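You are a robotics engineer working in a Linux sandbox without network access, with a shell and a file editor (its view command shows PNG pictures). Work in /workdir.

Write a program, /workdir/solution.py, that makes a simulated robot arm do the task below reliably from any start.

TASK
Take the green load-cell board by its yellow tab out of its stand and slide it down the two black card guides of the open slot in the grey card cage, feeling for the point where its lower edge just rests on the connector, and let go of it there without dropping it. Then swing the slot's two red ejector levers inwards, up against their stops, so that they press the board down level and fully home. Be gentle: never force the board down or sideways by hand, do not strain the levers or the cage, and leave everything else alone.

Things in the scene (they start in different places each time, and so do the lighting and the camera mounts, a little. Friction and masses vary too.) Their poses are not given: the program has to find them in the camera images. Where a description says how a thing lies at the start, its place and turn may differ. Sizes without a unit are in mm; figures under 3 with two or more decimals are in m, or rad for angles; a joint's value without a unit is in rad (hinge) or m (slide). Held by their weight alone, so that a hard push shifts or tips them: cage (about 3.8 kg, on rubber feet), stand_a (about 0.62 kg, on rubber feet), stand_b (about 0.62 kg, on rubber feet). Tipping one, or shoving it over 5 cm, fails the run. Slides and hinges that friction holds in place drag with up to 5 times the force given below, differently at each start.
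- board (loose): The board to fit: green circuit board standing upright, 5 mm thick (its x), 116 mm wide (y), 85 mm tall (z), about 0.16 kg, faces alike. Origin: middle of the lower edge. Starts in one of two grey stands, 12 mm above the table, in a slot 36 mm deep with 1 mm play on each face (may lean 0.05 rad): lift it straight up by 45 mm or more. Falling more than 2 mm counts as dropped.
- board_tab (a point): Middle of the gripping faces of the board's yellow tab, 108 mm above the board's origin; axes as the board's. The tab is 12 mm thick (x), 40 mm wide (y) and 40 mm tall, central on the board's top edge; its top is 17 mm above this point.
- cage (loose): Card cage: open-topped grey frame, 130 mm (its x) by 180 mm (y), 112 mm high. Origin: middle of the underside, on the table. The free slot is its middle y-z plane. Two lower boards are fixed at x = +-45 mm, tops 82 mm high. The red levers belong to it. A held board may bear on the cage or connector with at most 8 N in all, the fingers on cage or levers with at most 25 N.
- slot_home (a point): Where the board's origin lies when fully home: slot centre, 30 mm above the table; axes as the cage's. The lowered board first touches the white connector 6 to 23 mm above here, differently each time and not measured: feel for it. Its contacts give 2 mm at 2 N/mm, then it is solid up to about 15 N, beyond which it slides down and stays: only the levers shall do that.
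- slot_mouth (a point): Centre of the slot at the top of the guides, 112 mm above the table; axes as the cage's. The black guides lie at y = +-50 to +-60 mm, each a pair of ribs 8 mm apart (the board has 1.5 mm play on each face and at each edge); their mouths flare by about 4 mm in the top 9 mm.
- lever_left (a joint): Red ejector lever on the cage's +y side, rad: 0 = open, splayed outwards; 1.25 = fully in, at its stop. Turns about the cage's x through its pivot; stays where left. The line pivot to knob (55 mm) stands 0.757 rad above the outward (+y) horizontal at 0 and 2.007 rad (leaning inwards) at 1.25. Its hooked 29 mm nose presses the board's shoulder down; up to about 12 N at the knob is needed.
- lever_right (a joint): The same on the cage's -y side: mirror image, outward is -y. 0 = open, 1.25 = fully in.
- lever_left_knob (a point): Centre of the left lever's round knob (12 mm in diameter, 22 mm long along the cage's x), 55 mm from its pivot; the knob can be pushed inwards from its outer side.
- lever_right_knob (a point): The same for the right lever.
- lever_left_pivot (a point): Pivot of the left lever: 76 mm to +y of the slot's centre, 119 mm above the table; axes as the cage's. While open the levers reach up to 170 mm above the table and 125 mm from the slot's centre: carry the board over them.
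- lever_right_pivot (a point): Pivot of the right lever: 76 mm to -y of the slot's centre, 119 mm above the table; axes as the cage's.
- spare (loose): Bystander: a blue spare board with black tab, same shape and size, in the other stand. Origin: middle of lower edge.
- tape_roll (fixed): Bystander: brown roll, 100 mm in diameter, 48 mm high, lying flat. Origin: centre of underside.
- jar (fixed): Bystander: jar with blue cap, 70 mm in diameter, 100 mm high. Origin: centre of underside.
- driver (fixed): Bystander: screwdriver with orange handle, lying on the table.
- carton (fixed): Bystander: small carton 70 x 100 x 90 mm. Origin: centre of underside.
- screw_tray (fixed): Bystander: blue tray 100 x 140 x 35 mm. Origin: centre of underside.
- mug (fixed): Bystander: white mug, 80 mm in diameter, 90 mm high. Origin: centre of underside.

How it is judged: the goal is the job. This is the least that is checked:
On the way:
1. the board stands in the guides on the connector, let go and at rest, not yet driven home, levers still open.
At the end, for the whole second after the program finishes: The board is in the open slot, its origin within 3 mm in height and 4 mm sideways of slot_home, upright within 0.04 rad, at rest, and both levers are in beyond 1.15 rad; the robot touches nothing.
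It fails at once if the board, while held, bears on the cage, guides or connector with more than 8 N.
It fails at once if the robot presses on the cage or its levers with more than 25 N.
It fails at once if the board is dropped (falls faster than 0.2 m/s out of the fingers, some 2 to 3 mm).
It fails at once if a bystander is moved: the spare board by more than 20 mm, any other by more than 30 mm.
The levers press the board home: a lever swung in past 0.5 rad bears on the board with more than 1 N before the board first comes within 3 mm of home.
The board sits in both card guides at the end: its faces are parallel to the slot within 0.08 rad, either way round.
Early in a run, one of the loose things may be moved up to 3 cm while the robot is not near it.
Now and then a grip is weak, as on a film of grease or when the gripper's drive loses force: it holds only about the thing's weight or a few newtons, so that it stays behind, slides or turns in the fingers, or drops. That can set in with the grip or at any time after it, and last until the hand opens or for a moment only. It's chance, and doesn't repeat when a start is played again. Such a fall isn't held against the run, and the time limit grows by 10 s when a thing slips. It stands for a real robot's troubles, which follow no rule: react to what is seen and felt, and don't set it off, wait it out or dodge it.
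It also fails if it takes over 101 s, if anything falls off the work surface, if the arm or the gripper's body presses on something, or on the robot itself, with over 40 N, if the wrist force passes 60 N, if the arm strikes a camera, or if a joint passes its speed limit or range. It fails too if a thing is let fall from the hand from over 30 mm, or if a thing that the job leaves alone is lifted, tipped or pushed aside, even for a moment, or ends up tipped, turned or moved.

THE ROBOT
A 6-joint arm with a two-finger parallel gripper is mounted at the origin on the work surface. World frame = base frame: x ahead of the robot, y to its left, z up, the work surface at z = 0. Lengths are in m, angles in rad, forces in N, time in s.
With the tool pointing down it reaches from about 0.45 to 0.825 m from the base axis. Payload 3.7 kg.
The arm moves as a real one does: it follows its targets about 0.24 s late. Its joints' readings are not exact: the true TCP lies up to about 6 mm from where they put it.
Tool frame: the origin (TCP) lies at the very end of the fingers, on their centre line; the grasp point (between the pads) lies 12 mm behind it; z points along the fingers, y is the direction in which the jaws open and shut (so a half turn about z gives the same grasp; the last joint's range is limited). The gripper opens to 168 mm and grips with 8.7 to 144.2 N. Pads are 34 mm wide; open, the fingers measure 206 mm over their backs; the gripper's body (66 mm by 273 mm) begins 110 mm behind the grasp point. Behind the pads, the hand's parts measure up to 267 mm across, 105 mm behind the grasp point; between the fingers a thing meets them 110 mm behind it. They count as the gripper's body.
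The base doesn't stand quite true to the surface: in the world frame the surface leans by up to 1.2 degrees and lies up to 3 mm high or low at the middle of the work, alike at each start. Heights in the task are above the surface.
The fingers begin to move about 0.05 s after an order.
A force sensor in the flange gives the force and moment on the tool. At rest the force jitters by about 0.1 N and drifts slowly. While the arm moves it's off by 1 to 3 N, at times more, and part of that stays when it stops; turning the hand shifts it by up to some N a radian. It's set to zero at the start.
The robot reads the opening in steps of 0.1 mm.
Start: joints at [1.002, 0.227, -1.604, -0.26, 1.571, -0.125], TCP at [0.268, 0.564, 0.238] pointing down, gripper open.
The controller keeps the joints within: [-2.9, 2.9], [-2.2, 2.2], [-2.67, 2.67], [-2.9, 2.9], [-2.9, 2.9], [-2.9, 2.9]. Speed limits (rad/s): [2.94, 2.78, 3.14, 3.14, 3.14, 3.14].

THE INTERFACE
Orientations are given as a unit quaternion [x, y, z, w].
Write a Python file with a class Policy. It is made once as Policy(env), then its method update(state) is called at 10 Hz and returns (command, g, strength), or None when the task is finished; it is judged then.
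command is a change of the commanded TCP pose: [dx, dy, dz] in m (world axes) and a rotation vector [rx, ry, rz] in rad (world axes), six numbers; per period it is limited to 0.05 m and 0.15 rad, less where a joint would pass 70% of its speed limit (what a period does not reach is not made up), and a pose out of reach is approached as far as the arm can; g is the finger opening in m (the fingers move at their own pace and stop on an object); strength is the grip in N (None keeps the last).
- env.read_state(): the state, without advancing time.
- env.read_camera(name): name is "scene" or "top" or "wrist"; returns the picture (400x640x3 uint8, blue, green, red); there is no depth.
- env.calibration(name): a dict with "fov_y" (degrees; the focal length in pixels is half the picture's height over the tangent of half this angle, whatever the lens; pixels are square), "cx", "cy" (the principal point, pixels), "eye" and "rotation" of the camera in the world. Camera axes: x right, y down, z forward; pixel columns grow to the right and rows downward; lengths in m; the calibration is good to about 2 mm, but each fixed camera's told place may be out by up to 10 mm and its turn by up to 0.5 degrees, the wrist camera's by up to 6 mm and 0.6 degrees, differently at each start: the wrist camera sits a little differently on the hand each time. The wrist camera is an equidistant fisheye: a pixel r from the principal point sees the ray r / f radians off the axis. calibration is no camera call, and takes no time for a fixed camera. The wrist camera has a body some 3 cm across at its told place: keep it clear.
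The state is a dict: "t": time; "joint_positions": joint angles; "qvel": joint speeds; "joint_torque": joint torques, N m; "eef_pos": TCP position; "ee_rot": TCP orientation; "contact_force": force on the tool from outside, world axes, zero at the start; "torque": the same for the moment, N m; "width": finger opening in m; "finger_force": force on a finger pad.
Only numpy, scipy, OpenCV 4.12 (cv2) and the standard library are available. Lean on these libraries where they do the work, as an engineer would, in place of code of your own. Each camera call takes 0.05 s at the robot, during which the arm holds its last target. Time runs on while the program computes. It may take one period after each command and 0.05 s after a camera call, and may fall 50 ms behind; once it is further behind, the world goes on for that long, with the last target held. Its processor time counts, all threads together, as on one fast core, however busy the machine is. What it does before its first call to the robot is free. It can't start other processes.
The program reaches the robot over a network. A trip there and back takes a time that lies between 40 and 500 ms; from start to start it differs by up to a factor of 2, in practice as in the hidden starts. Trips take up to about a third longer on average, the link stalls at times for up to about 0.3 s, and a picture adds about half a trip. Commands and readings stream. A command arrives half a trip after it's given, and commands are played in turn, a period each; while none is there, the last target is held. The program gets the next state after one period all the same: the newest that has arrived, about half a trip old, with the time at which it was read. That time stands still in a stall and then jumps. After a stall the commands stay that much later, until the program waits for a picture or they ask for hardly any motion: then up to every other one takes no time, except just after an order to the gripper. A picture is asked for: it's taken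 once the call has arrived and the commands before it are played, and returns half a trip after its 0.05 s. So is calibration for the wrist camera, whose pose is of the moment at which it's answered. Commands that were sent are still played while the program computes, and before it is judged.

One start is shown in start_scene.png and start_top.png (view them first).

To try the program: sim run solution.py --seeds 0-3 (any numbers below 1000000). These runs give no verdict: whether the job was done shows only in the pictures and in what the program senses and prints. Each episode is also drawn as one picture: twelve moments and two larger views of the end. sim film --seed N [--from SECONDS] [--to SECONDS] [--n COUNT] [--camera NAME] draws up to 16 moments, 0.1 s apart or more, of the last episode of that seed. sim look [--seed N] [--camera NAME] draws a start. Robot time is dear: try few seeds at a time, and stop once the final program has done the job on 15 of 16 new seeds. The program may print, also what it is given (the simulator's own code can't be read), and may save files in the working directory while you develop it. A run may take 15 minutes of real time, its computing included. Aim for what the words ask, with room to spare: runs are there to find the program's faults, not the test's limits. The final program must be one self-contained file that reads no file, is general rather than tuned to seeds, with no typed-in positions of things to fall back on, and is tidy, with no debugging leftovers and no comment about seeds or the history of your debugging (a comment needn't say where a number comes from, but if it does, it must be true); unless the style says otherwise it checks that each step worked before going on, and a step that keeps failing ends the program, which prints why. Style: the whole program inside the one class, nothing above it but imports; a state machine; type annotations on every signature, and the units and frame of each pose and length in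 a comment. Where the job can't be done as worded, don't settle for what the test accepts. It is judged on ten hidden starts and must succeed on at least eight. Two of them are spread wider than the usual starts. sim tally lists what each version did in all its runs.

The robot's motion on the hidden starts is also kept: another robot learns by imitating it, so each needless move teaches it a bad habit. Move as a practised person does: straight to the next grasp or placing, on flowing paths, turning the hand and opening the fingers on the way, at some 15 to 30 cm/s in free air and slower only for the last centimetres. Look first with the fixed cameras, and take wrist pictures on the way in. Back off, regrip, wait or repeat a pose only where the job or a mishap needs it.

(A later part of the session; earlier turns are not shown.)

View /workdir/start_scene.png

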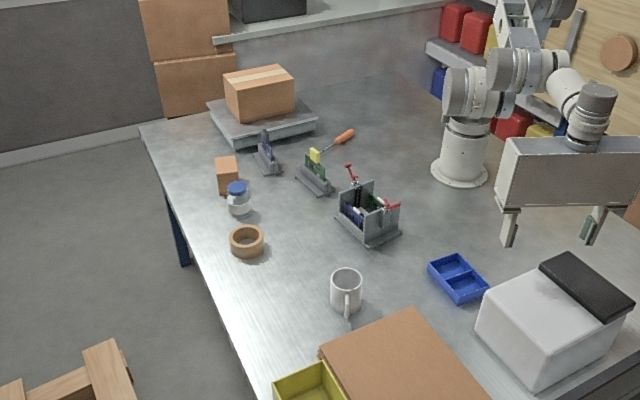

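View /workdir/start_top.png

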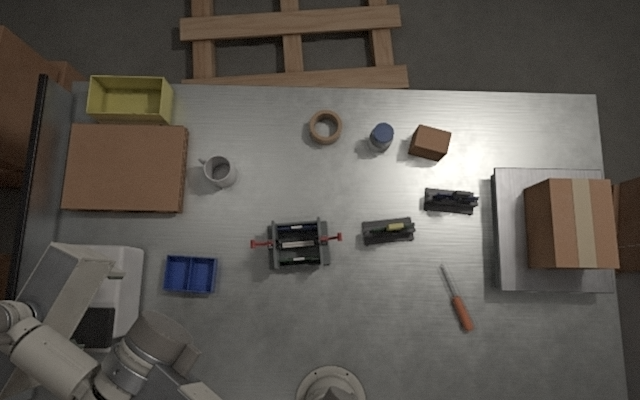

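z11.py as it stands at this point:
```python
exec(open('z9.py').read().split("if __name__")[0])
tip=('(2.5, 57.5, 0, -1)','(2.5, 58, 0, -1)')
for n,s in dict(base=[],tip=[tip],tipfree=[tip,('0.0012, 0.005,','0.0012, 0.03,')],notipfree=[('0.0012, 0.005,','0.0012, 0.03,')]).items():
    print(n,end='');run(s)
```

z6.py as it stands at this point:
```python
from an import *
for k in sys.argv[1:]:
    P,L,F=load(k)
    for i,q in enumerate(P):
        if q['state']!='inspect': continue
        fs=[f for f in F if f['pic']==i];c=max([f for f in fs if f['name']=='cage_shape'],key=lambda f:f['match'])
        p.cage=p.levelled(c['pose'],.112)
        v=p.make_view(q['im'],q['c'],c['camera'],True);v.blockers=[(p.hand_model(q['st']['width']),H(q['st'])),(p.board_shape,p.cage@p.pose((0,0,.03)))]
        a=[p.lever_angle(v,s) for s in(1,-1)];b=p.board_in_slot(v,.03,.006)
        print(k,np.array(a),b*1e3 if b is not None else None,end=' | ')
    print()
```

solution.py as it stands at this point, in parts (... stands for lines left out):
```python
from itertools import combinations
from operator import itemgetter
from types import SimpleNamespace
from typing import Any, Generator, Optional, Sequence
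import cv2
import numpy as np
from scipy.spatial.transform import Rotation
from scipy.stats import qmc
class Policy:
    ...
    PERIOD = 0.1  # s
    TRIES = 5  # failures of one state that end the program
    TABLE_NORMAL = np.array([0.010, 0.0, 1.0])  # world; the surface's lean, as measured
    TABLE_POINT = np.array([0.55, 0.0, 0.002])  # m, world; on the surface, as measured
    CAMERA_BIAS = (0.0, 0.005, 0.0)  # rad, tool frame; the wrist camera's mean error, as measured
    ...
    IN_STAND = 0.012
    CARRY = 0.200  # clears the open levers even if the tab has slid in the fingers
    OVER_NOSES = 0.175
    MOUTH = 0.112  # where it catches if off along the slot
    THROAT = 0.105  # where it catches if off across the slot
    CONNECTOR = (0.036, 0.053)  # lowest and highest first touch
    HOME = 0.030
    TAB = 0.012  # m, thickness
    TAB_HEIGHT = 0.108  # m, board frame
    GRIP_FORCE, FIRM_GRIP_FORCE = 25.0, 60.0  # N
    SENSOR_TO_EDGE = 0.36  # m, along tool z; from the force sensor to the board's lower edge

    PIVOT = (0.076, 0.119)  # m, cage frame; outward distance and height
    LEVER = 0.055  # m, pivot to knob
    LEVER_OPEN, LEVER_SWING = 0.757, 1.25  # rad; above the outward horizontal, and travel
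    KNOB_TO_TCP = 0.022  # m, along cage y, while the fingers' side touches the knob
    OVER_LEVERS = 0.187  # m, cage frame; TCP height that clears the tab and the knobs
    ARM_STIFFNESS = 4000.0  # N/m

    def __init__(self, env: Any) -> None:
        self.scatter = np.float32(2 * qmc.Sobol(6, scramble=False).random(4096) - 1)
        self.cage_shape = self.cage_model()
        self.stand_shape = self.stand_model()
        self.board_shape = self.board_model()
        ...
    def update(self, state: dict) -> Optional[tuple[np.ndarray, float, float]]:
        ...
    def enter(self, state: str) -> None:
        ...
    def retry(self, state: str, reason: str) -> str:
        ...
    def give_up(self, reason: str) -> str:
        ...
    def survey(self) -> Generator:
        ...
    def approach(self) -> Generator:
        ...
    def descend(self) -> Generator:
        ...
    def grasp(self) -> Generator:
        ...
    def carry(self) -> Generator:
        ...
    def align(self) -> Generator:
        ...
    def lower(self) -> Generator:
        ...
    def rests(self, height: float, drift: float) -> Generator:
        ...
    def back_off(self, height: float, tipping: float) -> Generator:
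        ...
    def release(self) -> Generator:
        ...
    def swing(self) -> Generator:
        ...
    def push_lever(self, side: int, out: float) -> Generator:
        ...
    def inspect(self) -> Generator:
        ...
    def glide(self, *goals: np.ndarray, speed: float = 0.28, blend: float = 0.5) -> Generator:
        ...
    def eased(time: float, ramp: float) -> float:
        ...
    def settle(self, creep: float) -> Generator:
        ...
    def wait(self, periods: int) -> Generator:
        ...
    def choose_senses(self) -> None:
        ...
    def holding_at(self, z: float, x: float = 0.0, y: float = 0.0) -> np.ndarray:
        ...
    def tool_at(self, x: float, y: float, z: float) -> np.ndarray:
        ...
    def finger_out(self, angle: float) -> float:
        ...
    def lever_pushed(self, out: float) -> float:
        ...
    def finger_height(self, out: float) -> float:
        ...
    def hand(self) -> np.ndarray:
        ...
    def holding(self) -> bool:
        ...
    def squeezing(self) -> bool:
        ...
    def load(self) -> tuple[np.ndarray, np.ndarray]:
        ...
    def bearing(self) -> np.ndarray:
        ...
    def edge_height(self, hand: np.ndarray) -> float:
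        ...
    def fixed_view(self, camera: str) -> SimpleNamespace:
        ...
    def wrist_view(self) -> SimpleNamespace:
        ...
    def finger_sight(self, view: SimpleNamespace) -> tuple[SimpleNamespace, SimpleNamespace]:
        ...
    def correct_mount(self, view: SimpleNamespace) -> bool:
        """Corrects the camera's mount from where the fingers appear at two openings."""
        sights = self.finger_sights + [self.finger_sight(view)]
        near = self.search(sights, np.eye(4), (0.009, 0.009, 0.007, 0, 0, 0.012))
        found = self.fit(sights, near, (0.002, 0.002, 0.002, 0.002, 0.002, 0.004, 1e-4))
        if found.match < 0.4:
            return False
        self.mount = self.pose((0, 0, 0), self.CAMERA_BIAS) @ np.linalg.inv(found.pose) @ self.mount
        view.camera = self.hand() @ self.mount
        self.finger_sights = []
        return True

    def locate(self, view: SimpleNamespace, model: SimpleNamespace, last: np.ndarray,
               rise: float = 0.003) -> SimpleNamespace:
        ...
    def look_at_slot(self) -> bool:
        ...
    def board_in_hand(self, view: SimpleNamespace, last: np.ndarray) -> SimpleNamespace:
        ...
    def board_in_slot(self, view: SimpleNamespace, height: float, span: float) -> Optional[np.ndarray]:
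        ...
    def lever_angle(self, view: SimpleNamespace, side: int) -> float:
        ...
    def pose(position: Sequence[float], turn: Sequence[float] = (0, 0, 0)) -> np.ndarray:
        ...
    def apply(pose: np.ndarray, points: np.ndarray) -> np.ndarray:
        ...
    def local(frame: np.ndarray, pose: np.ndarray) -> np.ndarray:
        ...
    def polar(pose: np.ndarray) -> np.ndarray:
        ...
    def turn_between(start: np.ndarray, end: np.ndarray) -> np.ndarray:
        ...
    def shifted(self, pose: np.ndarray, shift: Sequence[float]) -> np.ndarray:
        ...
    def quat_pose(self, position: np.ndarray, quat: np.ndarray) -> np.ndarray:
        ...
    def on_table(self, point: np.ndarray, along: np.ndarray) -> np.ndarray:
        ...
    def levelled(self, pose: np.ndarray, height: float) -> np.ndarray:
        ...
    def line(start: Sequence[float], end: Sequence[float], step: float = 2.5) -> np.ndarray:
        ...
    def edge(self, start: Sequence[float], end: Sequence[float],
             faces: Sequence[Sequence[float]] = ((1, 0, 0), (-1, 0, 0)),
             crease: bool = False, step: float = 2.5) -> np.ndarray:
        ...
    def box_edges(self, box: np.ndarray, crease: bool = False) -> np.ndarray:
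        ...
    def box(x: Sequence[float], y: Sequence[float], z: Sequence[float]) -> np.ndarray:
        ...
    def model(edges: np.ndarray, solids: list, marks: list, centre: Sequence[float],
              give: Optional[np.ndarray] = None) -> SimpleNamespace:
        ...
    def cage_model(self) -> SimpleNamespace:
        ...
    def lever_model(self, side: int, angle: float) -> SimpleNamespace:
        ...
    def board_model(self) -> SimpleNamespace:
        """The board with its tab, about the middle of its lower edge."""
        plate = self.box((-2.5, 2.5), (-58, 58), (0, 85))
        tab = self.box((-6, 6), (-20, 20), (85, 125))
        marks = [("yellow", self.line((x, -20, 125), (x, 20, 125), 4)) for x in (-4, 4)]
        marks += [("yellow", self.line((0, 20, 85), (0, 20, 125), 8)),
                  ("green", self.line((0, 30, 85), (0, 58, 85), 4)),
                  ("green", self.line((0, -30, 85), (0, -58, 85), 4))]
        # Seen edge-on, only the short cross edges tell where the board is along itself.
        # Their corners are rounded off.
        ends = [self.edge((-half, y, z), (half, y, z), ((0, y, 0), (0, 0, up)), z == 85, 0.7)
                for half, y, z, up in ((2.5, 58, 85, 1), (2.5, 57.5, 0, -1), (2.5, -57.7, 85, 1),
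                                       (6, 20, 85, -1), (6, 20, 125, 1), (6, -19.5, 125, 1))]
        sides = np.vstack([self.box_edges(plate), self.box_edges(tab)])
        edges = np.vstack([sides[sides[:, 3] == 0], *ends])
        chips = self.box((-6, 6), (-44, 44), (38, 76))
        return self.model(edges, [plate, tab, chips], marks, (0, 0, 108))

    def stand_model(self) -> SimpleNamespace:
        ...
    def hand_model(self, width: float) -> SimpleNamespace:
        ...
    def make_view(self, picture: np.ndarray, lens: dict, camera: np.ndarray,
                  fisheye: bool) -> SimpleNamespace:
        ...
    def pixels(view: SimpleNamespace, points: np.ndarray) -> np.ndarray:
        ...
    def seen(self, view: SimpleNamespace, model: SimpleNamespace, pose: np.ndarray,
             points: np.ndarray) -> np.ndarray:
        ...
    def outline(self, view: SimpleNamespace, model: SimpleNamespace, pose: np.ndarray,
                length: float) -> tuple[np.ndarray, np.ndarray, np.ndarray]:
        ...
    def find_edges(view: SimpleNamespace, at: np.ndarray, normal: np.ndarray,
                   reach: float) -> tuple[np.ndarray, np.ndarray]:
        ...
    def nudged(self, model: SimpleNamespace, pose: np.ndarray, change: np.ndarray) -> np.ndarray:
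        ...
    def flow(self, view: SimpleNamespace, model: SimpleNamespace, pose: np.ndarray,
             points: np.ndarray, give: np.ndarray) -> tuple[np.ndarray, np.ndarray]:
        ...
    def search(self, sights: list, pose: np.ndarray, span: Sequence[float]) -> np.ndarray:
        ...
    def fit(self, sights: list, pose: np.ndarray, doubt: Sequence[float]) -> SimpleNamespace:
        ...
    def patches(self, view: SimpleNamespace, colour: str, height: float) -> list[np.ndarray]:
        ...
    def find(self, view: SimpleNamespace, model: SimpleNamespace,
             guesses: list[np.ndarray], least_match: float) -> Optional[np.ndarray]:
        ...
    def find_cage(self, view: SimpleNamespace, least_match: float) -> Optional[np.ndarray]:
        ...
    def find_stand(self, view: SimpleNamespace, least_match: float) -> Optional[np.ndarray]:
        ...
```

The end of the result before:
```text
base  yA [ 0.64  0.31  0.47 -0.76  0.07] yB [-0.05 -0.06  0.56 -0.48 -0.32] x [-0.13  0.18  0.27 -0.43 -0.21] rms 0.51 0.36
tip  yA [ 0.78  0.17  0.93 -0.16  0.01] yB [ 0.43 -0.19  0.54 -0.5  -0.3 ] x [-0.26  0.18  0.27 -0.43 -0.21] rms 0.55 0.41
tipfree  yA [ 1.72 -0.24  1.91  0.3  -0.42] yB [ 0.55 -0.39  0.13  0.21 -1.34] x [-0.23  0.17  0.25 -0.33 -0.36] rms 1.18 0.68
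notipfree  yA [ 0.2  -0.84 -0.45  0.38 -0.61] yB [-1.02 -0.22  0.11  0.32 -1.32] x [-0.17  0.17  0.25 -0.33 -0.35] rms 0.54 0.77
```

```bash
cd /workdir && python3 - <<'E'
s=open('solution.py').read()
def rep(a,b,n=1):
    global s
    assert s.count(a)==n,(a,s.count(a));s=s.replace(a,b)
def between(a,b,new):
    global s
    i=s.index(a);j=s.index(b,i);s=s[:i]+new+s[j:]
rep("ARM_STIFFNESS = 4000.0  # N/m","ARM_STIFFNESS = 3500.0  # N/m, sideways")
between("        # Seen edge-on, only","        sides = np.vstack",'''        # Seen edge-on, only the short cross edges tell where the board is along itself.
        # The tab's top is rounded, and the lower corners are too faint to be of use.
        corners = ((2.5, 58, 85, 1, True), (2.5, -57.7, 85, 1, False), (6, 20, 85, -1, False),
                   (6, 20, 125, 1, False), (6, -19.5, 125, 1, False))
        ends = [self.edge((-half, y, z), (half, y, z), ((0, y, 0), (0, 0, up)), crease, 0.7)
                for half, y, z, up, crease in corners]
''')
open('solution.py','w').write(s)
E
awk 'length>100{print FILENAME":"NR": "length}' solution.py | wc -l; sed -n 1,440p solution.py
```

```bash
cd /workdir && awk 'length>100{print NR": "$0}' solution.py; python3 -m pyflakes solution.py; python3 -m black --version
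```

```text
20
from itertools import combinations
from operator import itemgetter
from types import SimpleNamespace
from typing import Any, Generator, Optional, Sequence

import cv2
import numpy as np
from scipy.spatial.transform import Rotation
from scipy.stats import qmc


class Policy:
    """Fits the green board into the card cage and closes both ejector levers.

    A state machine. Each state is a generator that yields one commanded TCP
    pose per period and returns the name of the next state:

        survey -> approach -> descend -> grasp -> carry -> align -> lower
               -> release -> swing (once for each lever) -> inspect -> done

    Things are located by fitting the edges of simple shape models to pictures.
    Board and slot are measured in the same wrist picture, so that the errors
    of the joint readings and of the camera mount cancel.

    Lengths are in m, angles in rad, forces in N and times in s; only the shape
    models are written in mm. A pose is a 4x4 matrix, in the world frame unless
    its comment names another. The cage, stand and board frames have x across
    the board, y along it and z up; of the two senses of y, the one that points
    to the wrist camera's side of the hand is used.
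    """

    PERIOD = 0.1  # s
    TRIES = 5  # failures of one state that end the program
    TABLE_NORMAL = np.array([0.010, 0.0, 1.0])  # world; the surface's lean, as measured
    TABLE_POINT = np.array([0.55, 0.0, 0.002])  # m, world; on the surface, as measured
    CAMERA_BIAS = (0.0, 0.005, 0.0)  # rad, tool frame; the wrist camera's mean error, as measured

    # Heights of the board's lower edge (m), in the stand's or the cage's frame.
    IN_STAND = 0.012
    CARRY = 0.200  # clears the open levers even if the tab has slid in the fingers
    OVER_NOSES = 0.175
    MOUTH = 0.112  # where it catches if off along the slot
    THROAT = 0.105  # where it catches if off across the slot
    CONNECTOR = (0.036, 0.053)  # lowest and highest first touch
    HOME = 0.030

    TAB = 0.012  # m, thickness
    TAB_HEIGHT = 0.108  # m, board frame
    GRIP_FORCE, FIRM_GRIP_FORCE = 25.0, 60.0  # N
    SENSOR_TO_EDGE = 0.36  # m, along tool z; from the force sensor to the board's lower edge

    PIVOT = (0.076, 0.119)  # m, cage frame; outward distance and height
    LEVER = 0.055  # m, pivot to knob
    LEVER_OPEN, LEVER_SWING = 0.757, 1.25  # rad; above the outward horizontal, and travel
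    KNOB_TO_TCP = 0.022  # m, along cage y, while the fingers' side touches the knob
    OVER_LEVERS = 0.187  # m, cage frame; TCP height that clears the tab and the knobs
    ARM_STIFFNESS = 3500.0  # N/m, sideways

    def __init__(self, env: Any) -> None:
        self.scatter = np.float32(2 * qmc.Sobol(6, scramble=False).random(4096) - 1)
        self.cage_shape = self.cage_model()
        self.stand_shape = self.stand_model()
        self.board_shape = self.board_model()
        # Tool in the board's frame (m): jaws across the tab, tips 6 mm above the shoulders.
        self.grip = self.pose((0, 0, 0.091), np.array([1, 1, 0]) * np.pi / np.sqrt(2))
        # Poses of the board in the tool frame: as it was gripped, and as last measured.
        self.gripped = self.held = np.linalg.inv(self.grip)
        self.cage: Optional[np.ndarray] = None  # world pose
        self.stand: Optional[np.ndarray] = None  # world pose
        self.margin = 0.0025  # m, cage z; how far the board's height may be misjudged
        self.off_line = np.zeros(2)  # m, cage x and y; shift that lines the board up
        self.dodge = np.zeros(2)  # m, cage x and y; aim, moved when an edge has caught
        self.to_swing = [(1, 0.0), (-1, 0.0)]  # levers: side (sign of cage y), angle (rad)
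        self.stop_force = 8.0  # N, least push that shows a lever to be at its stop
        self.failures: dict[str, int] = {}

        self.env = env
        self.lens = env.calibration("wrist")
        self.now = env.read_state()
        self.goal = self.hand()  # commanded world pose of the TCP
        # Pose of the wrist camera in the tool frame; corrected once the fingers are seen.
        self.mount = np.linalg.inv(self.goal) @ self.quat_pose(self.lens["eye"], self.lens["rotation"])
        self.finger_sights: list = []
        self.unloaded = self.now  # a state read at rest, with nothing touched
        self.opening, self.strength = self.now["width"], self.GRIP_FORCE  # m, N
        self.enter("survey")

    # ---------------------------------------------------------- state machine

    def update(self, state: dict) -> Optional[tuple[np.ndarray, float, float]]:
        """Runs the current state for one period."""
        self.now = state
        while self.steps is not None:
            try:
                goal = next(self.steps)  # world pose of the TCP
            except StopIteration as finished:
                self.enter(finished.value)
                continue
            command = np.r_[goal[:3, 3] - self.goal[:3, 3], self.turn_between(self.goal, goal)]
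            self.goal = goal
            return command, self.opening, self.strength
        return None

    def enter(self, state: str) -> None:
        """Starts a state; "done" and "stopped" end the program."""
        self.state = state
        self.steps = None if state in ("done", "stopped") else getattr(self, state)()

    def retry(self, state: str, reason: str) -> str:
        """The state to go on from after a failure, unless the step keeps failing."""
        self.failures[self.state] = self.failures.get(self.state, 0) + 1
        if self.failures[self.state] >= self.TRIES:
            return self.give_up(f"{reason}, {self.TRIES} times over")
        print(f"In '{self.state}': {reason}; going on from '{state}'.")
        return state

    def give_up(self, reason: str) -> str:
        """Says why the job cannot be finished."""
        print(f"Stopped in '{self.state}': {reason}.")
        return "stopped"

    def survey(self) -> Generator:
        """Finds cage and board with the fixed cameras, before the arm moves."""
        for camera, least_match in (("top", 0.45), ("scene", 0.6)):
            if self.cage is None or self.stand is None:
                view = self.fixed_view(camera)
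                if self.cage is None:
                    self.cage = self.find_cage(view, least_match)
                if self.stand is None:
                    self.stand = self.find_stand(view, least_match)
        if self.cage is None or self.stand is None:
            yield self.goal
            return self.retry("survey", "the cage or the board is not seen")
        self.choose_senses()
        self.finger_sights = [self.finger_sight(self.wrist_view())]
        return "approach"

    def approach(self) -> Generator:
        """Goes to just above the tab and measures the stand with the wrist camera."""
        self.opening = 0.05
        over = self.stand @ self.pose((0, 0, self.IN_STAND + 0.075)) @ self.grip
        if np.linalg.norm((over - self.goal)[:2, 3]) > 0.05:
            yield from self.glide(self.pose((0, 0, 0.04)) @ over, over, blend=1.0)
        else:
            yield from self.glide(over)
        yield from self.settle(0.001)
        view = self.wrist_view()
        if self.finger_sights and not self.correct_mount(view):
            return self.retry("approach", "the fingers are not recognised in the wrist picture")
        found = self.locate(view, self.stand_shape, self.stand, rise=0.001)
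        if found.match < 0.45:
            return self.retry("approach", "the board is not seen in its stand")
        self.stand = self.levelled(found.pose, self.IN_STAND + self.TAB_HEIGHT)
        return "descend"

    def descend(self) -> Generator:
        """Brings the open fingers down on either side of the tab."""
        board = self.stand @ self.pose((0, 0, self.IN_STAND))  # world
        self.opening = 0.034
        yield from self.glide(board @ self.pose((0, 0, 0.055)) @ self.grip, board @ self.grip,
                              speed=0.15, blend=0.7)
        yield from self.settle(0.003)
        return "grasp"

    def grasp(self) -> Generator:
        """Closes on the tab and checks the hold."""
        self.opening = 0.0
        for _ in range(15):
            yield self.goal
            if self.holding() and self.squeezing():
                board = self.local(self.hand(), self.stand @ self.pose((0, 0, self.IN_STAND)))
                self.gripped = self.held = np.linalg.inv(self.grip)
                self.held[[0, 2], 3] = board[[0, 2]]  # m, tool frame; in y the pads centre it
                return "carry"
        on_tab = self.holding()
        self.opening = 0.034
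        yield from self.wait(6)
        return self.retry("grasp" if on_tab else "approach", "the fingers have no firm hold of the tab")

    def carry(self) -> Generator:
        """Lifts the board out, takes it over the slot and down to the guides' mouth."""
        lifted = self.pose((0, 0, self.CARRY)) @ self.grip  # tool in stand or cage frame
        for goal in self.glide(self.stand @ lifted, self.cage @ lifted, speed=0.25, blend=0.33):
            if not self.holding():
                if np.linalg.norm(self.local(self.stand, self.hand())[:2]) > 0.02:
                    return self.give_up("the board fell on the way to the cage")
                return self.retry("approach", "the board slipped and stayed in its stand")
            yield goal
        yield from self.settle(0.001)
        if not any(self.look_at_slot() for _ in range(self.TRIES)):
            return self.give_up("the board in the hand or the cage below it is not seen")
        over = self.holding_at(self.OVER_NOSES)
        hover = self.holding_at(self.MOUTH + self.margin + 0.004)
        path = [over, hover]
        if np.linalg.norm(self.turn_between(self.goal, over)[:2]) > 0.03:  # tilting shifts the sensor
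            yield from self.glide(path.pop(0), speed=0.15)
            yield from self.settle(0.001)
        self.unloaded = self.now
        yield from self.glide(*path, speed=0.15)
        return "align"

    def align(self) -> Generator:
        """Measures the board against the slot from close by, and squares it up."""
        yield from self.settle(0.0004)
        if not self.holding():
            return "release"
        if not self.look_at_slot():
            return self.retry("align", "the board in the hand or the slot is not seen")
        self.off_line = np.zeros(2)
        if self.edge_height(self.hand()) > self.THROAT:
            self.off_line = self.dodge - self.local(self.cage, self.hand() @ self.held)[:2]
            x, y, z = self.local(self.cage, self.goal @ self.held)  # m, cage frame
            square = self.holding_at(min(z, self.MOUTH + self.margin), x, y)
            yield from self.glide(square, speed=0.02)
        return "lower"

    def lower(self) -> Generator:
        """Lines the board up and slides it down until it is felt to rest on the connector.

        It creeps where an edge may catch on the mouth and where the connector
        may be, and gives way to any push from the levers' noses or the guides.
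        """
        low, high = self.CONNECTOR[0] - self.margin, self.CONNECTOR[1] + self.margin  # m, cage z
        entered = self.THROAT - self.margin - 0.001  # m, cage z
        recent = [self.bearing()] * 8  # followed as the sensor drifts
        squeezing, read_at, deadline = self.squeezing(), -1.0, self.now["t"] + 25
        while self.holding() and self.edge_height(self.hand()) > low:
            if squeezing and not self.squeezing():
                return self.retry("align", "the grip went weak")
            if self.now["t"] > deadline:
                return self.give_up("the board is jammed sideways in the guides")
            if self.now["t"] == read_at:  # the link has stalled: do not go on blind
                yield self.goal
                continue
            read_at = self.now["t"]
            height, aim = self.edge_height(self.hand()), self.edge_height(self.goal)  # m, cage z
            drift = np.median(recent[-16:-4], axis=0)
            recent.append(self.bearing())
            if recent[-1][0] - drift[0] > (2.5 if high < height < entered else 1.3):
                if not (yield from self.rests(height, drift[0])):
                    recent = [self.bearing()] * 8
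                    continue
                if height < high:
                    break
                return (yield from self.back_off(height, self.bearing()[1] - drift[1]))
            moment = self.load()[1]
            side = np.array([-moment[1], moment[0]]) / self.SENSOR_TO_EDGE  # N, cage x and y
            pushed = side - np.clip(side, -0.7, 0.7)
            self.off_line[pushed * self.off_line < 0] = 0
            shift = np.clip(self.off_line, -0.0003, 0.0003)  # m per period, cage x and y
            self.off_line -= shift
            if aim > entered:
                step = 0.0 if np.linalg.norm(self.off_line) > 0.001 else 0.00025  # m per period
            else:
                step = np.clip(min(0.5 * (entered - aim), 0.3 * (aim - high)), 0.0003, 0.004)
            step *= np.clip(2.5 - np.linalg.norm(side), 0, 1)
            yield self.shifted(self.goal, np.r_[shift + 0.0001 * pushed, -step])
        return "release"

    def rests(self, height: float, drift: float) -> Generator:
        """Stops the board's edge at `height` (m, cage z); whether something then bears it.

        `drift` (N, cage z) is what the force sensor reads without contact.
        """
        for depth in (0.0005, 0.001, 0.0015):  # m, cage z; deeper only while the feel is unclear
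            yield self.shifted(self.goal, (0, 0, height - depth - self.edge_height(self.goal)))
            felt = []
            for _ in range(4):
                yield self.goal
                felt.append(self.bearing()[0] - drift)
            lift = np.mean(felt[-2:])  # N, cage z
            if not 0.8 < lift < 1.8:
                return lift >= 1.8
        return False

    def back_off(self, height: float, tipping: float) -> Generator:
        """Eases the board off what it met at `height` (m, cage z), and aims a little aside.

        `tipping` (N m, cage x) has the sign of the caught corner's y.
        """
        rise = 0.002  # m, cage z
        if height > self.THROAT - self.margin:
            axis = int(height > (self.MOUTH + self.THROAT) / 2)
            self.dodge[axis] = -1.2 * self.dodge[axis] or -np.copysign(0.0016, tipping)
            rise = 0.005
        yield from self.glide(self.shifted(self.goal, (0, 0, rise)))
        return self.retry("align", "the board met something above the connector")

    def release(self) -> Generator:
        """Lets go and checks that the board stands in the guides."""
        self.opening = 0.032
        yield from self.wait(3)
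        view = self.wrist_view()
        self.unloaded = self.now
        board = self.board_in_slot(view, np.mean(self.CONNECTOR), 0.014)
        if board is None:
            return self.retry("release", "the board is not seen standing in the slot")
        return "swing"

    def swing(self) -> Generator:
        """Takes the closed fingers round to the next lever's knob and pushes it in."""
        side, angle = self.to_swing.pop(0)
        out = self.finger_out(angle) + 0.008  # m, outward along cage y
        along = self.local(self.cage, self.goal)[1]  # m, cage y
        for goal in self.glide(self.tool_at(0, along, self.OVER_LEVERS),
                               self.tool_at(0, side * out, self.OVER_LEVERS),
                               self.tool_at(0, side * out, self.finger_height(out)), blend=0.38):
            if abs(self.local(self.cage, self.hand())[1]) > 0.04:  # clear of the tab
                self.opening = 0.0
            yield goal
        at_stop = yield from self.push_lever(side, out)
        x, _, z = self.local(self.cage, self.goal)  # m, cage frame
        along = self.local(self.cage, self.hand())[1]  # m, cage y
        for clear in (0.001, 0.004, 0.006):  # m, outward; unloads the knob before rising
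            yield self.tool_at(x, along + side * clear, z)
        if at_stop:  # the stop tells where the cage is along its y
            self.cage = self.cage @ self.pose((0, along - side * self.finger_out(self.LEVER_SWING), 0))
        return "swing" if at_stop and self.to_swing else "inspect"

    def push_lever(self, side: int, out: float) -> Generator:
        """Follows a knob's arc from `out` (m, outward along cage y); whether the stop was felt.

        A stiff lever takes about as much force as slides the cage. So the harder
        the push, the slower it goes, and once the lever is upright the fingers
        also bear down on the knob, which holds the cage on its feet.
        """
        stop = self.finger_out(self.LEVER_SWING)  # m, outward along cage y
        give = np.zeros(3)  # m, cage axes; yielded to the forces across the push
        track = []  # (time, how far out the fingers are in m)
        step = steady = 0.0  # m per period; N, the push smoothed
        while True:
            if track and self.now["t"] == track[-1][0]:  # the link has stalled
                yield self.goal
                continue
            force, _ = self.load()
            push, reached = side * force[1], side * self.local(self.cage, self.hand())[1]
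            track.append((self.now["t"], reached))
            then, before = track[-3:][0]
            halted = len(track) > 3 and before - reached < 0.001 * (self.now["t"] - then)
            if reached < stop + 0.005 and halted and push > self.stop_force:
                return reached > stop - 0.005
            if push > 19 or np.linalg.norm(force) > 22 or reached < stop - 0.007:
                return False
            steady += 0.5 * (max(push, 0) - steady)
            expected = out + steady / self.ARM_STIFFNESS  # m, outward; where the fingers get to
            fastest = np.interp(push, (4, 8, 12), (0.003, 0.0014, 0.0007))
            step = min(np.clip(0.3 * (expected - stop - 0.0022), 0.0002, fastest), step + 0.001)
            out -= step
            share = np.interp(self.lever_pushed(expected), (0, 0.48, 0.63, 0.83), (-0.8, -0.2, 0.1, 0.55))
            down = min(share * steady, 8.0)  # N, cage z; wanted on the knob
            give += 0.000018 * np.array([force[0], 0, force[2] - down]) * (push > 1.5)
            give = np.clip(give, -0.003, 0.003)
            height = self.finger_height(expected - step) + give[2] - 0.5 * down / self.ARM_STIFFNESS
            yield self.tool_at(give[0], side * out, height)

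    def inspect(self) -> Generator:
        """Rises clear and checks that both levers are in and the board is home."""
        along = self.local(self.cage, self.goal)[1]  # m, cage y
        path = [self.tool_at(0, along, 0.195)]
        if along > 0:  # only from the far side does the camera see both levers
            path.append(self.tool_at(0, -0.085, 0.195))
        yield from self.glide(*path, speed=0.2, blend=0.38)
        yield from self.settle(0.001)
        view = self.wrist_view()
        self.unloaded = self.now
        view.blockers.append((self.board_shape, self.cage @ self.pose((0, 0, self.HOME))))
        found = self.locate(view, self.cage_shape, self.cage)
        if found.match < 0.45:
            return self.retry("inspect", "the cage is not seen")
        self.cage = self.levelled(found.pose, self.MOUTH)
        angles = [(side, self.lever_angle(view, side)) for side in (1, -1)]
        self.to_swing = sorted((lever for lever in angles if lever[1] < self.LEVER_SWING - 0.05),
                               key=itemgetter(1))
        if self.to_swing:
            self.stop_force += 2
            return self.retry("swing", "a lever is short of its stop")
        board = self.board_in_slot(view, self.HOME, 0.006)  # m, cage frame
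        if board is None or board[2] > self.HOME + 0.007:
            return self.retry("inspect", "the board is not seen under the levers")
        print(f"Done: the levers are in at {angles[0][1]:.2f} and {angles[1][1]:.2f} rad, "
              "with the board under them.")
        return "done"

    # ----------------------------------------------------------------- motion

    def glide(self, *goals: np.ndarray, speed: float = 0.28, blend: float = 0.5) -> Generator:
        """Flows through world poses of the TCP at up to `speed` (m/s).

        Each leg overlaps the one before by the share `blend`, which rounds the
        corners. Legs bend around the base, to keep within the arm's reach.
        """
        start = last = self.goal
        legs, end, previous = [], 0.0, 0.0
        for goal in goals:
            turn = self.turn_between(last, goal)
            length = np.linalg.norm((goal - last)[:3, 3])  # m
            cruise = max(length / speed, np.linalg.norm(turn), 0.25)  # s; turns at up to 1 rad/s
            ramp = min(cruise, 0.6)  # s
            begin = end - blend * min(previous, cruise + ramp)
            legs.append((begin, cruise, ramp, self.polar(goal) - self.polar(last), turn))
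            last, end, previous = goal, begin + cruise + ramp, cruise + ramp
        for time in np.linspace(0, end, int(np.ceil(end / self.PERIOD)) + 1)[1:]:
            place, pose = self.polar(start), start.copy()
            for begin, cruise, ramp, shift, turn in legs:
                share = (self.eased(time - begin, ramp) - self.eased(time - begin - cruise, ramp)) / cruise
                place += share * shift
                pose[:3, :3] = Rotation.from_rotvec(share * turn).as_matrix() @ pose[:3, :3]
            pose[:3, 3] = place[0] * np.cos(place[1]), place[0] * np.sin(place[1]), place[2]
            yield pose

    @staticmethod
    def eased(time: float, ramp: float) -> float:
        """Way covered after `time` (s) when easing up to unit speed over `ramp` (s)."""
        part = np.clip(time / ramp, 0, 1)
        return ramp * part ** 3 * (1 - part / 2) + max(time - ramp, 0)

    def settle(self, creep: float) -> Generator:
        """Lets the arm catch up, until it moves less than `creep` (m) in a period."""
        for _ in range(15):
            before = self.now
            yield self.goal
            moved = np.linalg.norm(self.now["eef_pos"] - before["eef_pos"])  # m, world
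            away = np.linalg.norm(self.now["eef_pos"] - self.goal[:3, 3])  # m, world
            if self.now["t"] - before["t"] > 0.05 and moved < creep and away < 0.0015 + creep:
                return

    def wait(self, periods: int) -> Generator:
        """Holds the commanded pose."""
        for _ in range(periods):
            yield self.goal

    def choose_senses(self) -> None:
        """Picks the senses of the stand's and cage's y that turn the hand the least."""
        half_turn = self.pose((0, 0, 0), (0, 0, np.pi))
        options = []
        for stand in (self.stand, self.stand @ half_turn):
            for cage in (self.cage, self.cage @ half_turn):
                last, joint = self.goal, self.now["joint_positions"][5]
                effort = 0.0  # rad
                for pose in (stand @ self.grip, cage @ self.grip):
```

```text
82:         self.mount = np.linalg.inv(self.goal) @ self.quat_pose(self.lens["eye"], self.lens["rotation"])
178:         return self.retry("grasp" if on_tab else "approach", "the fingers have no firm hold of the tab")
195:         if np.linalg.norm(self.turn_between(self.goal, over)[:2]) > 0.03:  # tilting shifts the sensor
317:             self.cage = self.cage @ self.pose((0, along - side * self.finger_out(self.LEVER_SWING), 0))
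349:             share = np.interp(self.lever_pushed(expected), (0, 0.48, 0.63, 0.83), (-0.8, -0.2, 0.1, 0.55))
405:                 share = (self.eased(time - begin, ramp) - self.eased(time - begin - cruise, ramp)) / cruise
539:         """Fits a thing on the table, within 5 cm of its `last` world pose and `rise` (m) in height."""
560:         view.blockers[1:] = [(self.cage_shape, self.cage)] * int(self.edge_height(hand) < self.MOUTH)
584:     def board_in_slot(self, view: SimpleNamespace, height: float, span: float) -> Optional[np.ndarray]:
585:         """The board's origin (m, cage frame), if it stands in the slot at cage z `height` +- `span`."""
588:         near = self.search(sights, self.cage @ self.pose((0, 0, height)), (0.004, 0.004, span, 0, 0, 0))
606:         found = self.fit([(view, self.lever_model(side, rough))], self.cage, (1e-4,) * 3 + (0.05,) + (1e-4,) * 3)
715:             marks={name: np.vstack([p for colour, p in marks if colour == name]) for name, _ in marks},
746:         knob = pivot + 1000 * self.LEVER * np.array([side * np.cos(lean), np.sin(lean)])  # mm, y and z
794:             face, groove, seam, back, root = side * (width * 500 + np.array([-1.2, 5.1, 9.1, 17.2, 20.2]))
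797:                       self.edge((16.2, face + side, -6), (16.2, face + side, -55), ((1, 0, 0), inside)),
828:         xx, xy, yy = (cv2.transform(a * b, mean) for a, b in ((right, right), (right, down), (down, down)))
936:                     values = cv2.remap(cv2.GaussianBlur(level, (0, 0), blur), tried, None, cv2.INTER_LINEAR)
958:                 _, rates = self.flow(view, model, guess, model.edges[index, :3] + change[6] * give, give)
959:                 rows.append(np.c_[np.sum(rates * normal, axis=2).T, *self.find_edges(view, at, normal, reach)])
python3.13: No module named black
```

```bash
cd /workdir && export OMP_NUM_THREADS=1 OPENBLAS_NUM_THREADS=1; python3 - <<'E'
s=open('solution.py').read()
def rep(a,b,n=1):
    global s
    assert s.count(a)==n,(a,s.count(a));s=s.replace(a,b)
rep('''        self.mount = np.linalg.inv(self.goal) @ self.quat_pose(self.lens["eye"], self.lens["rotation"])
''','''        camera = self.quat_pose(self.lens["eye"], self.lens["rotation"])  # world
        self.mount = np.linalg.inv(self.goal) @ camera
''')
rep('''        # Pose of the wrist camera in the tool frame; corrected once the fingers are seen.
        camera = self.quat_pose(self.lens["eye"], self.lens["rotation"])  # world
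''','''        camera = self.quat_pose(self.lens["eye"], self.lens["rotation"])  # world
        # Pose of the wrist camera in the tool frame; corrected once the fingers are seen.
''')
rep('''                board = self.local(self.hand(), self.stand @ self.pose((0, 0, self.IN_STAND)))
                self.gripped = self.held = np.linalg.inv(self.grip)
                self.held[[0, 2], 3] = board[[0, 2]]  # m, tool frame; in y the pads centre it
                return "carry"
        on_tab = self.holding()
''','''                board = self.stand @ self.pose((0, 0, self.IN_STAND))  # world
                x, _, z = self.local(self.hand(), board)  # m, tool frame; in y the pads centre it
                square = self.turn_between(self.grip, np.eye(4))  # rad, tool frame
                self.gripped = self.held = self.pose((x, 0, z), square)
                return "carry"
        again = "grasp" if self.holding() else "approach"
''')
rep('''self.retry("grasp" if on_tab else "approach", "the fingers''','''self.retry(again, "the fingers''')
rep('''        over = self.holding_at(self.OVER_NOSES)
        hover = self.holding_at(self.MOUTH + self.margin + 0.004)
        path = [over, hover]
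        if np.linalg.norm(self.turn_between(self.goal, over)[:2]) > 0.03:  # tilting shifts the sensor
''','''        hover = self.MOUTH + self.margin + 0.004  # m, cage z
        path = [self.holding_at(self.OVER_NOSES), self.holding_at(hover)]
        tilt = np.linalg.norm(self.turn_between(self.goal, path[0])[:2])  # rad
        if tilt > 0.03:  # tilting shifts the force sensor's zero
''')
rep("    OVER_NOSES = 0.175\n","    OVER_NOSES = 0.175  # from here it goes straight down, between the levers' noses\n")
rep('''        low, high = self.CONNECTOR[0] - self.margin, self.CONNECTOR[1] + self.margin  # m, cage z
''','''        high = self.CONNECTOR[1] + self.margin  # m, cage z
''')
rep("self.edge_height(self.hand()) > low:","self.edge_height(self.hand()) > self.HOME:")
rep('''                if height < high:
                    break
''','''                if height < high:
                    return "release"
''')
rep('''np.r_[shift + 0.0001 * pushed, -step])
        return "release"''','''np.r_[shift + 0.0001 * pushed, -step])
        print("The board has slid through the fingers in the guides.")
        return "release"''')
rep('''            self.cage = self.cage @ self.pose((0, along - side * self.finger_out(self.LEVER_SWING), 0))
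''','''            off = along - side * self.finger_out(self.LEVER_SWING)  # m, cage y
            self.cage = self.shifted(self.cage, (0, off, 0))
''')
rep('''            share = np.interp(self.lever_pushed(expected), (0, 0.48, 0.63, 0.83), (-0.8, -0.2, 0.1, 0.55))
''','''            angle = self.lever_pushed(expected)
            share = np.interp(angle, (0, 0.48, 0.63, 0.83), (-0.8, -0.2, 0.1, 0.55))
''')
rep('''                share = (self.eased(time - begin, ramp) - self.eased(time - begin - cruise, ramp)) / cruise
''','''                since = time - begin  # s
                share = (self.eased(since, ramp) - self.eased(since - cruise, ramp)) / cruise
''')
rep('''"""Fits a thing on the table, within 5 cm of its `last` world pose and `rise` (m) in height."""''','''"""Fits a thing within 5 cm of its `last` world pose, and about `rise` (m) in height."""''')
rep('''        view.blockers[1:] = [(self.cage_shape, self.cage)] * int(self.edge_height(hand) < self.MOUTH)
''','''        inside = self.edge_height(hand) < self.MOUTH
        view.blockers[1:] = [(self.cage_shape, self.cage)] if inside else []
''')
rep('''    def board_in_slot(self, view: SimpleNamespace, height: float, span: float) -> Optional[np.ndarray]:
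        """The board's origin (m, cage frame), if it stands in the slot at cage z `height` +- `span`."""
''','''    def board_in_slot(self, view: SimpleNamespace, height: float,
                      span: float) -> Optional[np.ndarray]:
        """The board's origin (m, cage frame), if in the slot at `height` +- `span` (m, cage z)."""
''')
rep('''        near = self.search(sights, self.cage @ self.pose((0, 0, height)), (0.004, 0.004, span, 0, 0, 0))
''','''        middle = self.cage @ self.pose((0, 0, height))  # world
        near = self.search(sights, middle, (0.004, 0.004, span, 0, 0, 0))
''')
rep('''        found = self.fit([(view, self.lever_model(side, rough))], self.cage, (1e-4,) * 3 + (0.05,) + (1e-4,) * 3)
''','''        about_pivot = (1e-4, 1e-4, 1e-4, 0.05, 1e-4, 1e-4, 1e-4)
        found = self.fit([(view, self.lever_model(side, rough))], self.cage, about_pivot)
''')
rep('''            marks={name: np.vstack([p for colour, p in marks if colour == name]) for name, _ in marks},
''','''            marks={name: np.vstack([points for colour, points in marks if colour == name])
                   for name, _ in marks},
''')
rep('''        knob = pivot + 1000 * self.LEVER * np.array([side * np.cos(lean), np.sin(lean)])  # mm, y and z
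''','''        knob = pivot + 1000 * self.LEVER * np.array([side * np.cos(lean), np.sin(lean)])  # mm
''')
rep('''            face, groove, seam, back, root = side * (width * 500 + np.array([-1.2, 5.1, 9.1, 17.2, 20.2]))
''','''            layers = width * 500 + np.array([-1.2, 5.1, 9.1, 17.2, 20.2])  # mm, outward along y
            face, groove, seam, back, root = side * layers
''')
rep('''(16.2, face + side, -55), ((1, 0, 0), inside)),''','''(16.2, face + side, -55),
                                ((1, 0, 0), inside)),''')
rep('''        xx, xy, yy = (cv2.transform(a * b, mean) for a, b in ((right, right), (right, down), (down, down)))
''','''        xx, xy, yy = (cv2.transform(part, mean) for part in (right ** 2, right * down, down ** 2))
''')
rep('''                    values = cv2.remap(cv2.GaussianBlur(level, (0, 0), blur), tried, None, cv2.INTER_LINEAR)
''','''                    blurred = cv2.GaussianBlur(level, (0, 0), blur)
                    values = cv2.remap(blurred, tried, None, cv2.INTER_LINEAR)
''')
rep('''                _, rates = self.flow(view, model, guess, model.edges[index, :3] + change[6] * give, give)
                rows.append(np.c_[np.sum(rates * normal, axis=2).T, *self.find_edges(view, at, normal, reach)])
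''','''                points = model.edges[index, :3] + change[6] * give  # m, model frame
                _, rates = self.flow(view, model, guess, points, give)
                offset, weight = self.find_edges(view, at, normal, reach)
                rows.append(np.c_[np.sum(rates * normal, axis=2).T, offset, weight])
''')
rep('''        self.mount = self.pose((0, 0, 0), self.CAMERA_BIAS) @ np.linalg.inv(found.pose) @ self.mount
''','''        correction = self.pose((0, 0, 0), self.CAMERA_BIAS) @ np.linalg.inv(found.pose)  # tool frame
        self.mount = correction @ self.mount
''')
rep('''        over = self.stand @ self.pose((0, 0, self.IN_STAND + 0.075)) @ self.grip
''','''        over = self.stand @ self.pose((0, 0, self.IN_STAND + 0.075)) @ self.grip  # world
''')
rep("    TAB_HEIGHT = 0.108  # m, board frame","    TAB_HEIGHT = 0.108  # m, board z; the middle of its faces")
rep("        self.finger_sights: list = []\n","        self.finger_sights: list = []  # wrist views of the fingers, kept for that correction\n")
rep('''    Lengths are in m, angles in rad, forces in N and times in s; only the shape
    models are written in mm. A pose is a 4x4 matrix, in the world frame unless
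    its comment names another. The cage''','''    Lengths are in m, angles in rad, forces in N and times in s; only the shape
    models are written in mm. A pose is a 4x4 matrix (m), in the world frame
    unless its comment names another. A "span" or "doubt" lists three shifts (m)
    and three turns (rad) in the model's axes. The cage''')
rep(''' The cage, stand and board frames have x across
    the board, y along it and z up; of the two senses of y, the one that points
    to the wrist camera's side of the hand is used.''',''' The cage, stand and board frames
    have x across the board, y along it and z up; of the two senses of y, the
    one that points to the wrist camera's side of the hand is used.''')
open('solution.py','w').write(s)
E
sed -i 's/np.linalg.inv(found.pose)  # tool frame/np.linalg.inv(found.pose)  # in tool/' solution.py
awk 'length>100{print NR": "$0}' solution.py; python3 -m pyflakes solution.py; python3 z11.py 2>&1 | head -1;  python3 z6.py 7 9 12 14 | cut -c1-100; sed -n 455,615p solution.py
```

```text
base  yA [ 0.64  0.31  0.47 -0.76  0.07] yB [-0.05 -0.06  0.56 -0.48 -0.32] x [-0.13  0.18  0.27 -0.43 -0.21] rms 0.51 0.36
7 [1.23 1.25] [-1.43 -0.28 31.3 ] | 7 [1.23 1.25] [-1.47 -0.46 32.07] | 7 [1.23 1.25] [-1.79 -0.28 3
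9 [1.26 1.26] [-1.31 -0.72 32.39] | 9 [1.26 1.26] [-1.14 -0.77 32.68] | 9 [1.26 1.26] [-1.12 -0.69 3
12 [1.26 1.25] [-1.13 -1.26 31.79] | 
14 [1.22 1.24] [-0.99 -1.31 28.99] | 
    def holding_at(self, z: float, x: float = 0.0, y: float = 0.0) -> np.ndarray:
        """World pose of the TCP that holds the board square at a point (m, cage frame)."""
        return self.cage @ self.pose((x, y, z)) @ np.linalg.inv(self.held)

    def tool_at(self, x: float, y: float, z: float) -> np.ndarray:
        """World pose of the TCP at a point (m, cage frame), jaws across the slot."""
        return self.cage @ self.pose((x, y, z), self.turn_between(np.eye(4), self.grip))

    def finger_out(self, angle: float) -> float:
        """How far outward (m, cage y) the TCP is when it pushes a lever at `angle`."""
        return self.PIVOT[0] + self.LEVER * np.cos(self.LEVER_OPEN + angle) + self.KNOB_TO_TCP

    def lever_pushed(self, out: float) -> float:
        """A lever's angle (rad) when the TCP that pushes it is `out` (m, outward along cage y)."""
        cosine = (out - self.KNOB_TO_TCP - self.PIVOT[0]) / self.LEVER
        return max(np.arccos(np.clip(cosine, -0.6, 1)) - self.LEVER_OPEN, 0)

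    def finger_height(self, out: float) -> float:
        """TCP height (m, cage z) for pushing a knob from `out` (m, outward along cage y).

        The tips start well below the knob's centre and rise as it rolls on them.
        """
        angle = self.lever_pushed(out)
        below = 0.0126 - 0.0072 * angle  # m
        return self.PIVOT[1] + self.LEVER * np.sin(self.LEVER_OPEN + angle) - below

    # ---------------------------------------------------------------- sensing

    def hand(self) -> np.ndarray:
        """World pose of the TCP as the joints read."""
        return self.quat_pose(self.now["eef_pos"], self.now["ee_rot"])

    def holding(self) -> bool:
        """Whether the fingers stand a tab's thickness apart."""
        return abs(self.now["width"] - self.TAB) < 0.003

    def squeezing(self) -> bool:
        """Whether the fingers grip with about the force ordered."""
        return self.now["finger_force"] > 0.6 * self.GRIP_FORCE

    def load(self) -> tuple[np.ndarray, np.ndarray]:
        """Force (N) and moment (N m) of contacts on the tool, cage axes."""
        force, moment = (self.now[key] - self.unloaded[key] for key in ("contact_force", "torque"))
        return force @ self.cage[:3, :3], moment @ self.cage[:3, :3]

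    def bearing(self) -> np.ndarray:
        """Lift (N, cage z) on the held board, and the moment (N m, cage x) that tips it.

        The moment is taken 0.2 m below the board, where the lift on a caught
        corner and its push sideways add up.
        """
        force, moment = self.load()
        return np.array([force[2], moment[0] - (self.SENSOR_TO_EDGE + 0.2) * force[1]])

    def edge_height(self, hand: np.ndarray) -> float:
        """Height (m, cage z) of the board's lower edge for a world pose of the TCP."""
        return self.local(self.cage, hand @ self.held)[2]

    def fixed_view(self, camera: str) -> SimpleNamespace:
        """A picture from a fixed camera."""
        lens = self.env.calibration(camera)
        pose = self.quat_pose(lens["eye"], lens["rotation"])  # world
        return self.make_view(self.env.read_camera(camera), lens, pose, fisheye=False)

    def wrist_view(self) -> SimpleNamespace:
        """A picture from the wrist camera, with the hand blocking part of it."""
        picture = self.env.read_camera("wrist")
        self.now = self.env.read_state()
        view = self.make_view(picture, self.lens, self.hand() @ self.mount, fisheye=True)
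        view.blockers = [(self.hand_model(self.now["width"]), self.hand())]
        return view

    def finger_sight(self, view: SimpleNamespace) -> tuple[SimpleNamespace, SimpleNamespace]:
        """A wrist view taken to the tool frame, paired with the fingers' model."""
        in_tool = SimpleNamespace(**{**vars(view), "camera": self.mount, "blockers": []})
        return in_tool, view.blockers[0][0]

    def correct_mount(self, view: SimpleNamespace) -> bool:
        """Corrects the camera's mount from where the fingers appear at two openings."""
        sights = self.finger_sights + [self.finger_sight(view)]
        near = self.search(sights, np.eye(4), (0.009, 0.009, 0.007, 0, 0, 0.012))
        found = self.fit(sights, near, (0.002, 0.002, 0.002, 0.002, 0.002, 0.004, 1e-4))
        if found.match < 0.4:
            return False
        correction = self.pose((0, 0, 0), self.CAMERA_BIAS) @ np.linalg.inv(found.pose)  # in tool
        self.mount = correction @ self.mount
        view.camera = self.hand() @ self.mount
        self.finger_sights = []
        return True

    def locate(self, view: SimpleNamespace, model: SimpleNamespace, last: np.ndarray,
               rise: float = 0.003) -> SimpleNamespace:
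        """Fits a thing within 5 cm of its `last` world pose, and about `rise` (m) in height."""
        sights = [(view, model)]
        doubt = (0.003, 0.003, rise, 0.003, 0.003, 0.02, 0.004)
        found = self.fit(sights, last, doubt)
        if found.match > 0.75:
            return found
        moved = self.fit(sights, self.search(sights, last, (0.05, 0.05, rise, 0, 0, 0.15)), doubt)
        return moved if moved.match > found.match else found

    def look_at_slot(self) -> bool:
        """Measures the cage and the board in the hand above it; whether both are seen."""
        view = self.wrist_view()
        hand = self.hand()
        view.blockers.append((self.board_shape, hand @ self.held))
        cage = self.locate(view, self.cage_shape, self.cage)
        if cage.match < 0.45:
            return False
        self.cage = self.levelled(cage.pose, self.MOUTH)
        # The cage shows the table's height better than the stand did.
        misjudged = self.local(self.cage, self.stand)[2]  # m, cage z
        expected = hand @ self.gripped @ self.pose((0, 0, -misjudged))
        inside = self.edge_height(hand) < self.MOUTH
        view.blockers[1:] = [(self.cage_shape, self.cage)] if inside else []
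        board = self.board_in_hand(view, expected)
        if board.match < 0.4:
            return False
        self.held = np.linalg.inv(hand) @ board.pose
        if np.linalg.norm(self.local(expected, board.pose)) > 0.006:
            print("The board has slid in the fingers; allowing for it.")
            self.gripped = self.held @ self.pose((0, 0, misjudged))
            self.margin, self.strength = 0.005, self.FIRM_GRIP_FORCE
        return True

    def board_in_hand(self, view: SimpleNamespace, last: np.ndarray) -> SimpleNamespace:
        """Fits the held board, which may have slid or turned from its `last` world pose."""
        sights = [(view, self.board_shape)]
        near = self.search(sights, last, (0.0003, 0.004, 0, 0, 0, 0))
        found = self.fit(sights, near, (0.0004, 0.002, 0.0012, 0.005, 0.003, 0.003, 1e-4))
        if found.match > 0.75:
            return found
        sunk = last @ self.pose((0, 0, -0.014))
        near = self.search(sights, sunk, (0.0003, 0.005, 0.018, 0.2, 0, 0))
        slid = self.fit(sights, near, (0.0004, 0.002, 0.003, 0.03, 0.003, 0.003, 1e-4))
        far = np.linalg.norm(self.local(found.pose, slid.pose)) > 0.005
        return slid if far and slid.match > found.match + 0.1 else found

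    def board_in_slot(self, view: SimpleNamespace, height: float,
                      span: float) -> Optional[np.ndarray]:
        """The board's origin (m, cage frame), if in the slot at `height` +- `span` (m, cage z)."""
        view.blockers[1:] = [(self.cage_shape, self.cage)]
        sights = [(view, self.board_shape)]
        middle = self.cage @ self.pose((0, 0, height))  # world
        near = self.search(sights, middle, (0.004, 0.004, span, 0, 0, 0))
        found = self.fit(sights, near, (0.002, 0.002, 0.003, 0.005, 0.005, 0.005, 1e-4))
        origin = self.local(self.cage, found.pose)
        return origin if found.match > 0.4 and np.all(abs(origin[:2]) < 0.006) else None

    def lever_angle(self, view: SimpleNamespace, side: int) -> float:
        """Angle (rad) of the lever on the +y (1) or -y (-1) side of the cage."""
        angles = np.arange(0, self.LEVER_SWING + 0.2, 0.02)
        lean = self.LEVER_OPEN + angles[:, None]
        knobs = np.stack(np.broadcast_arrays(  # m, cage frame; points near the knob's ends
            np.array([-0.009, -0.007, 0.007, 0.009]),
            side * (self.PIVOT[0] + self.LEVER * np.cos(lean)),
            self.PIVOT[1] + self.LEVER * np.sin(lean)), axis=-1)
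        at = self.pixels(view, self.apply(np.linalg.inv(view.camera) @ self.cage, knobs))
        redness = cv2.remap(view.colours["red"], np.float32(at), None, cv2.INTER_LINEAR).mean(1)
        if redness.max() < 0.5:  # an open knob may be out of sight
            return 0.0
```

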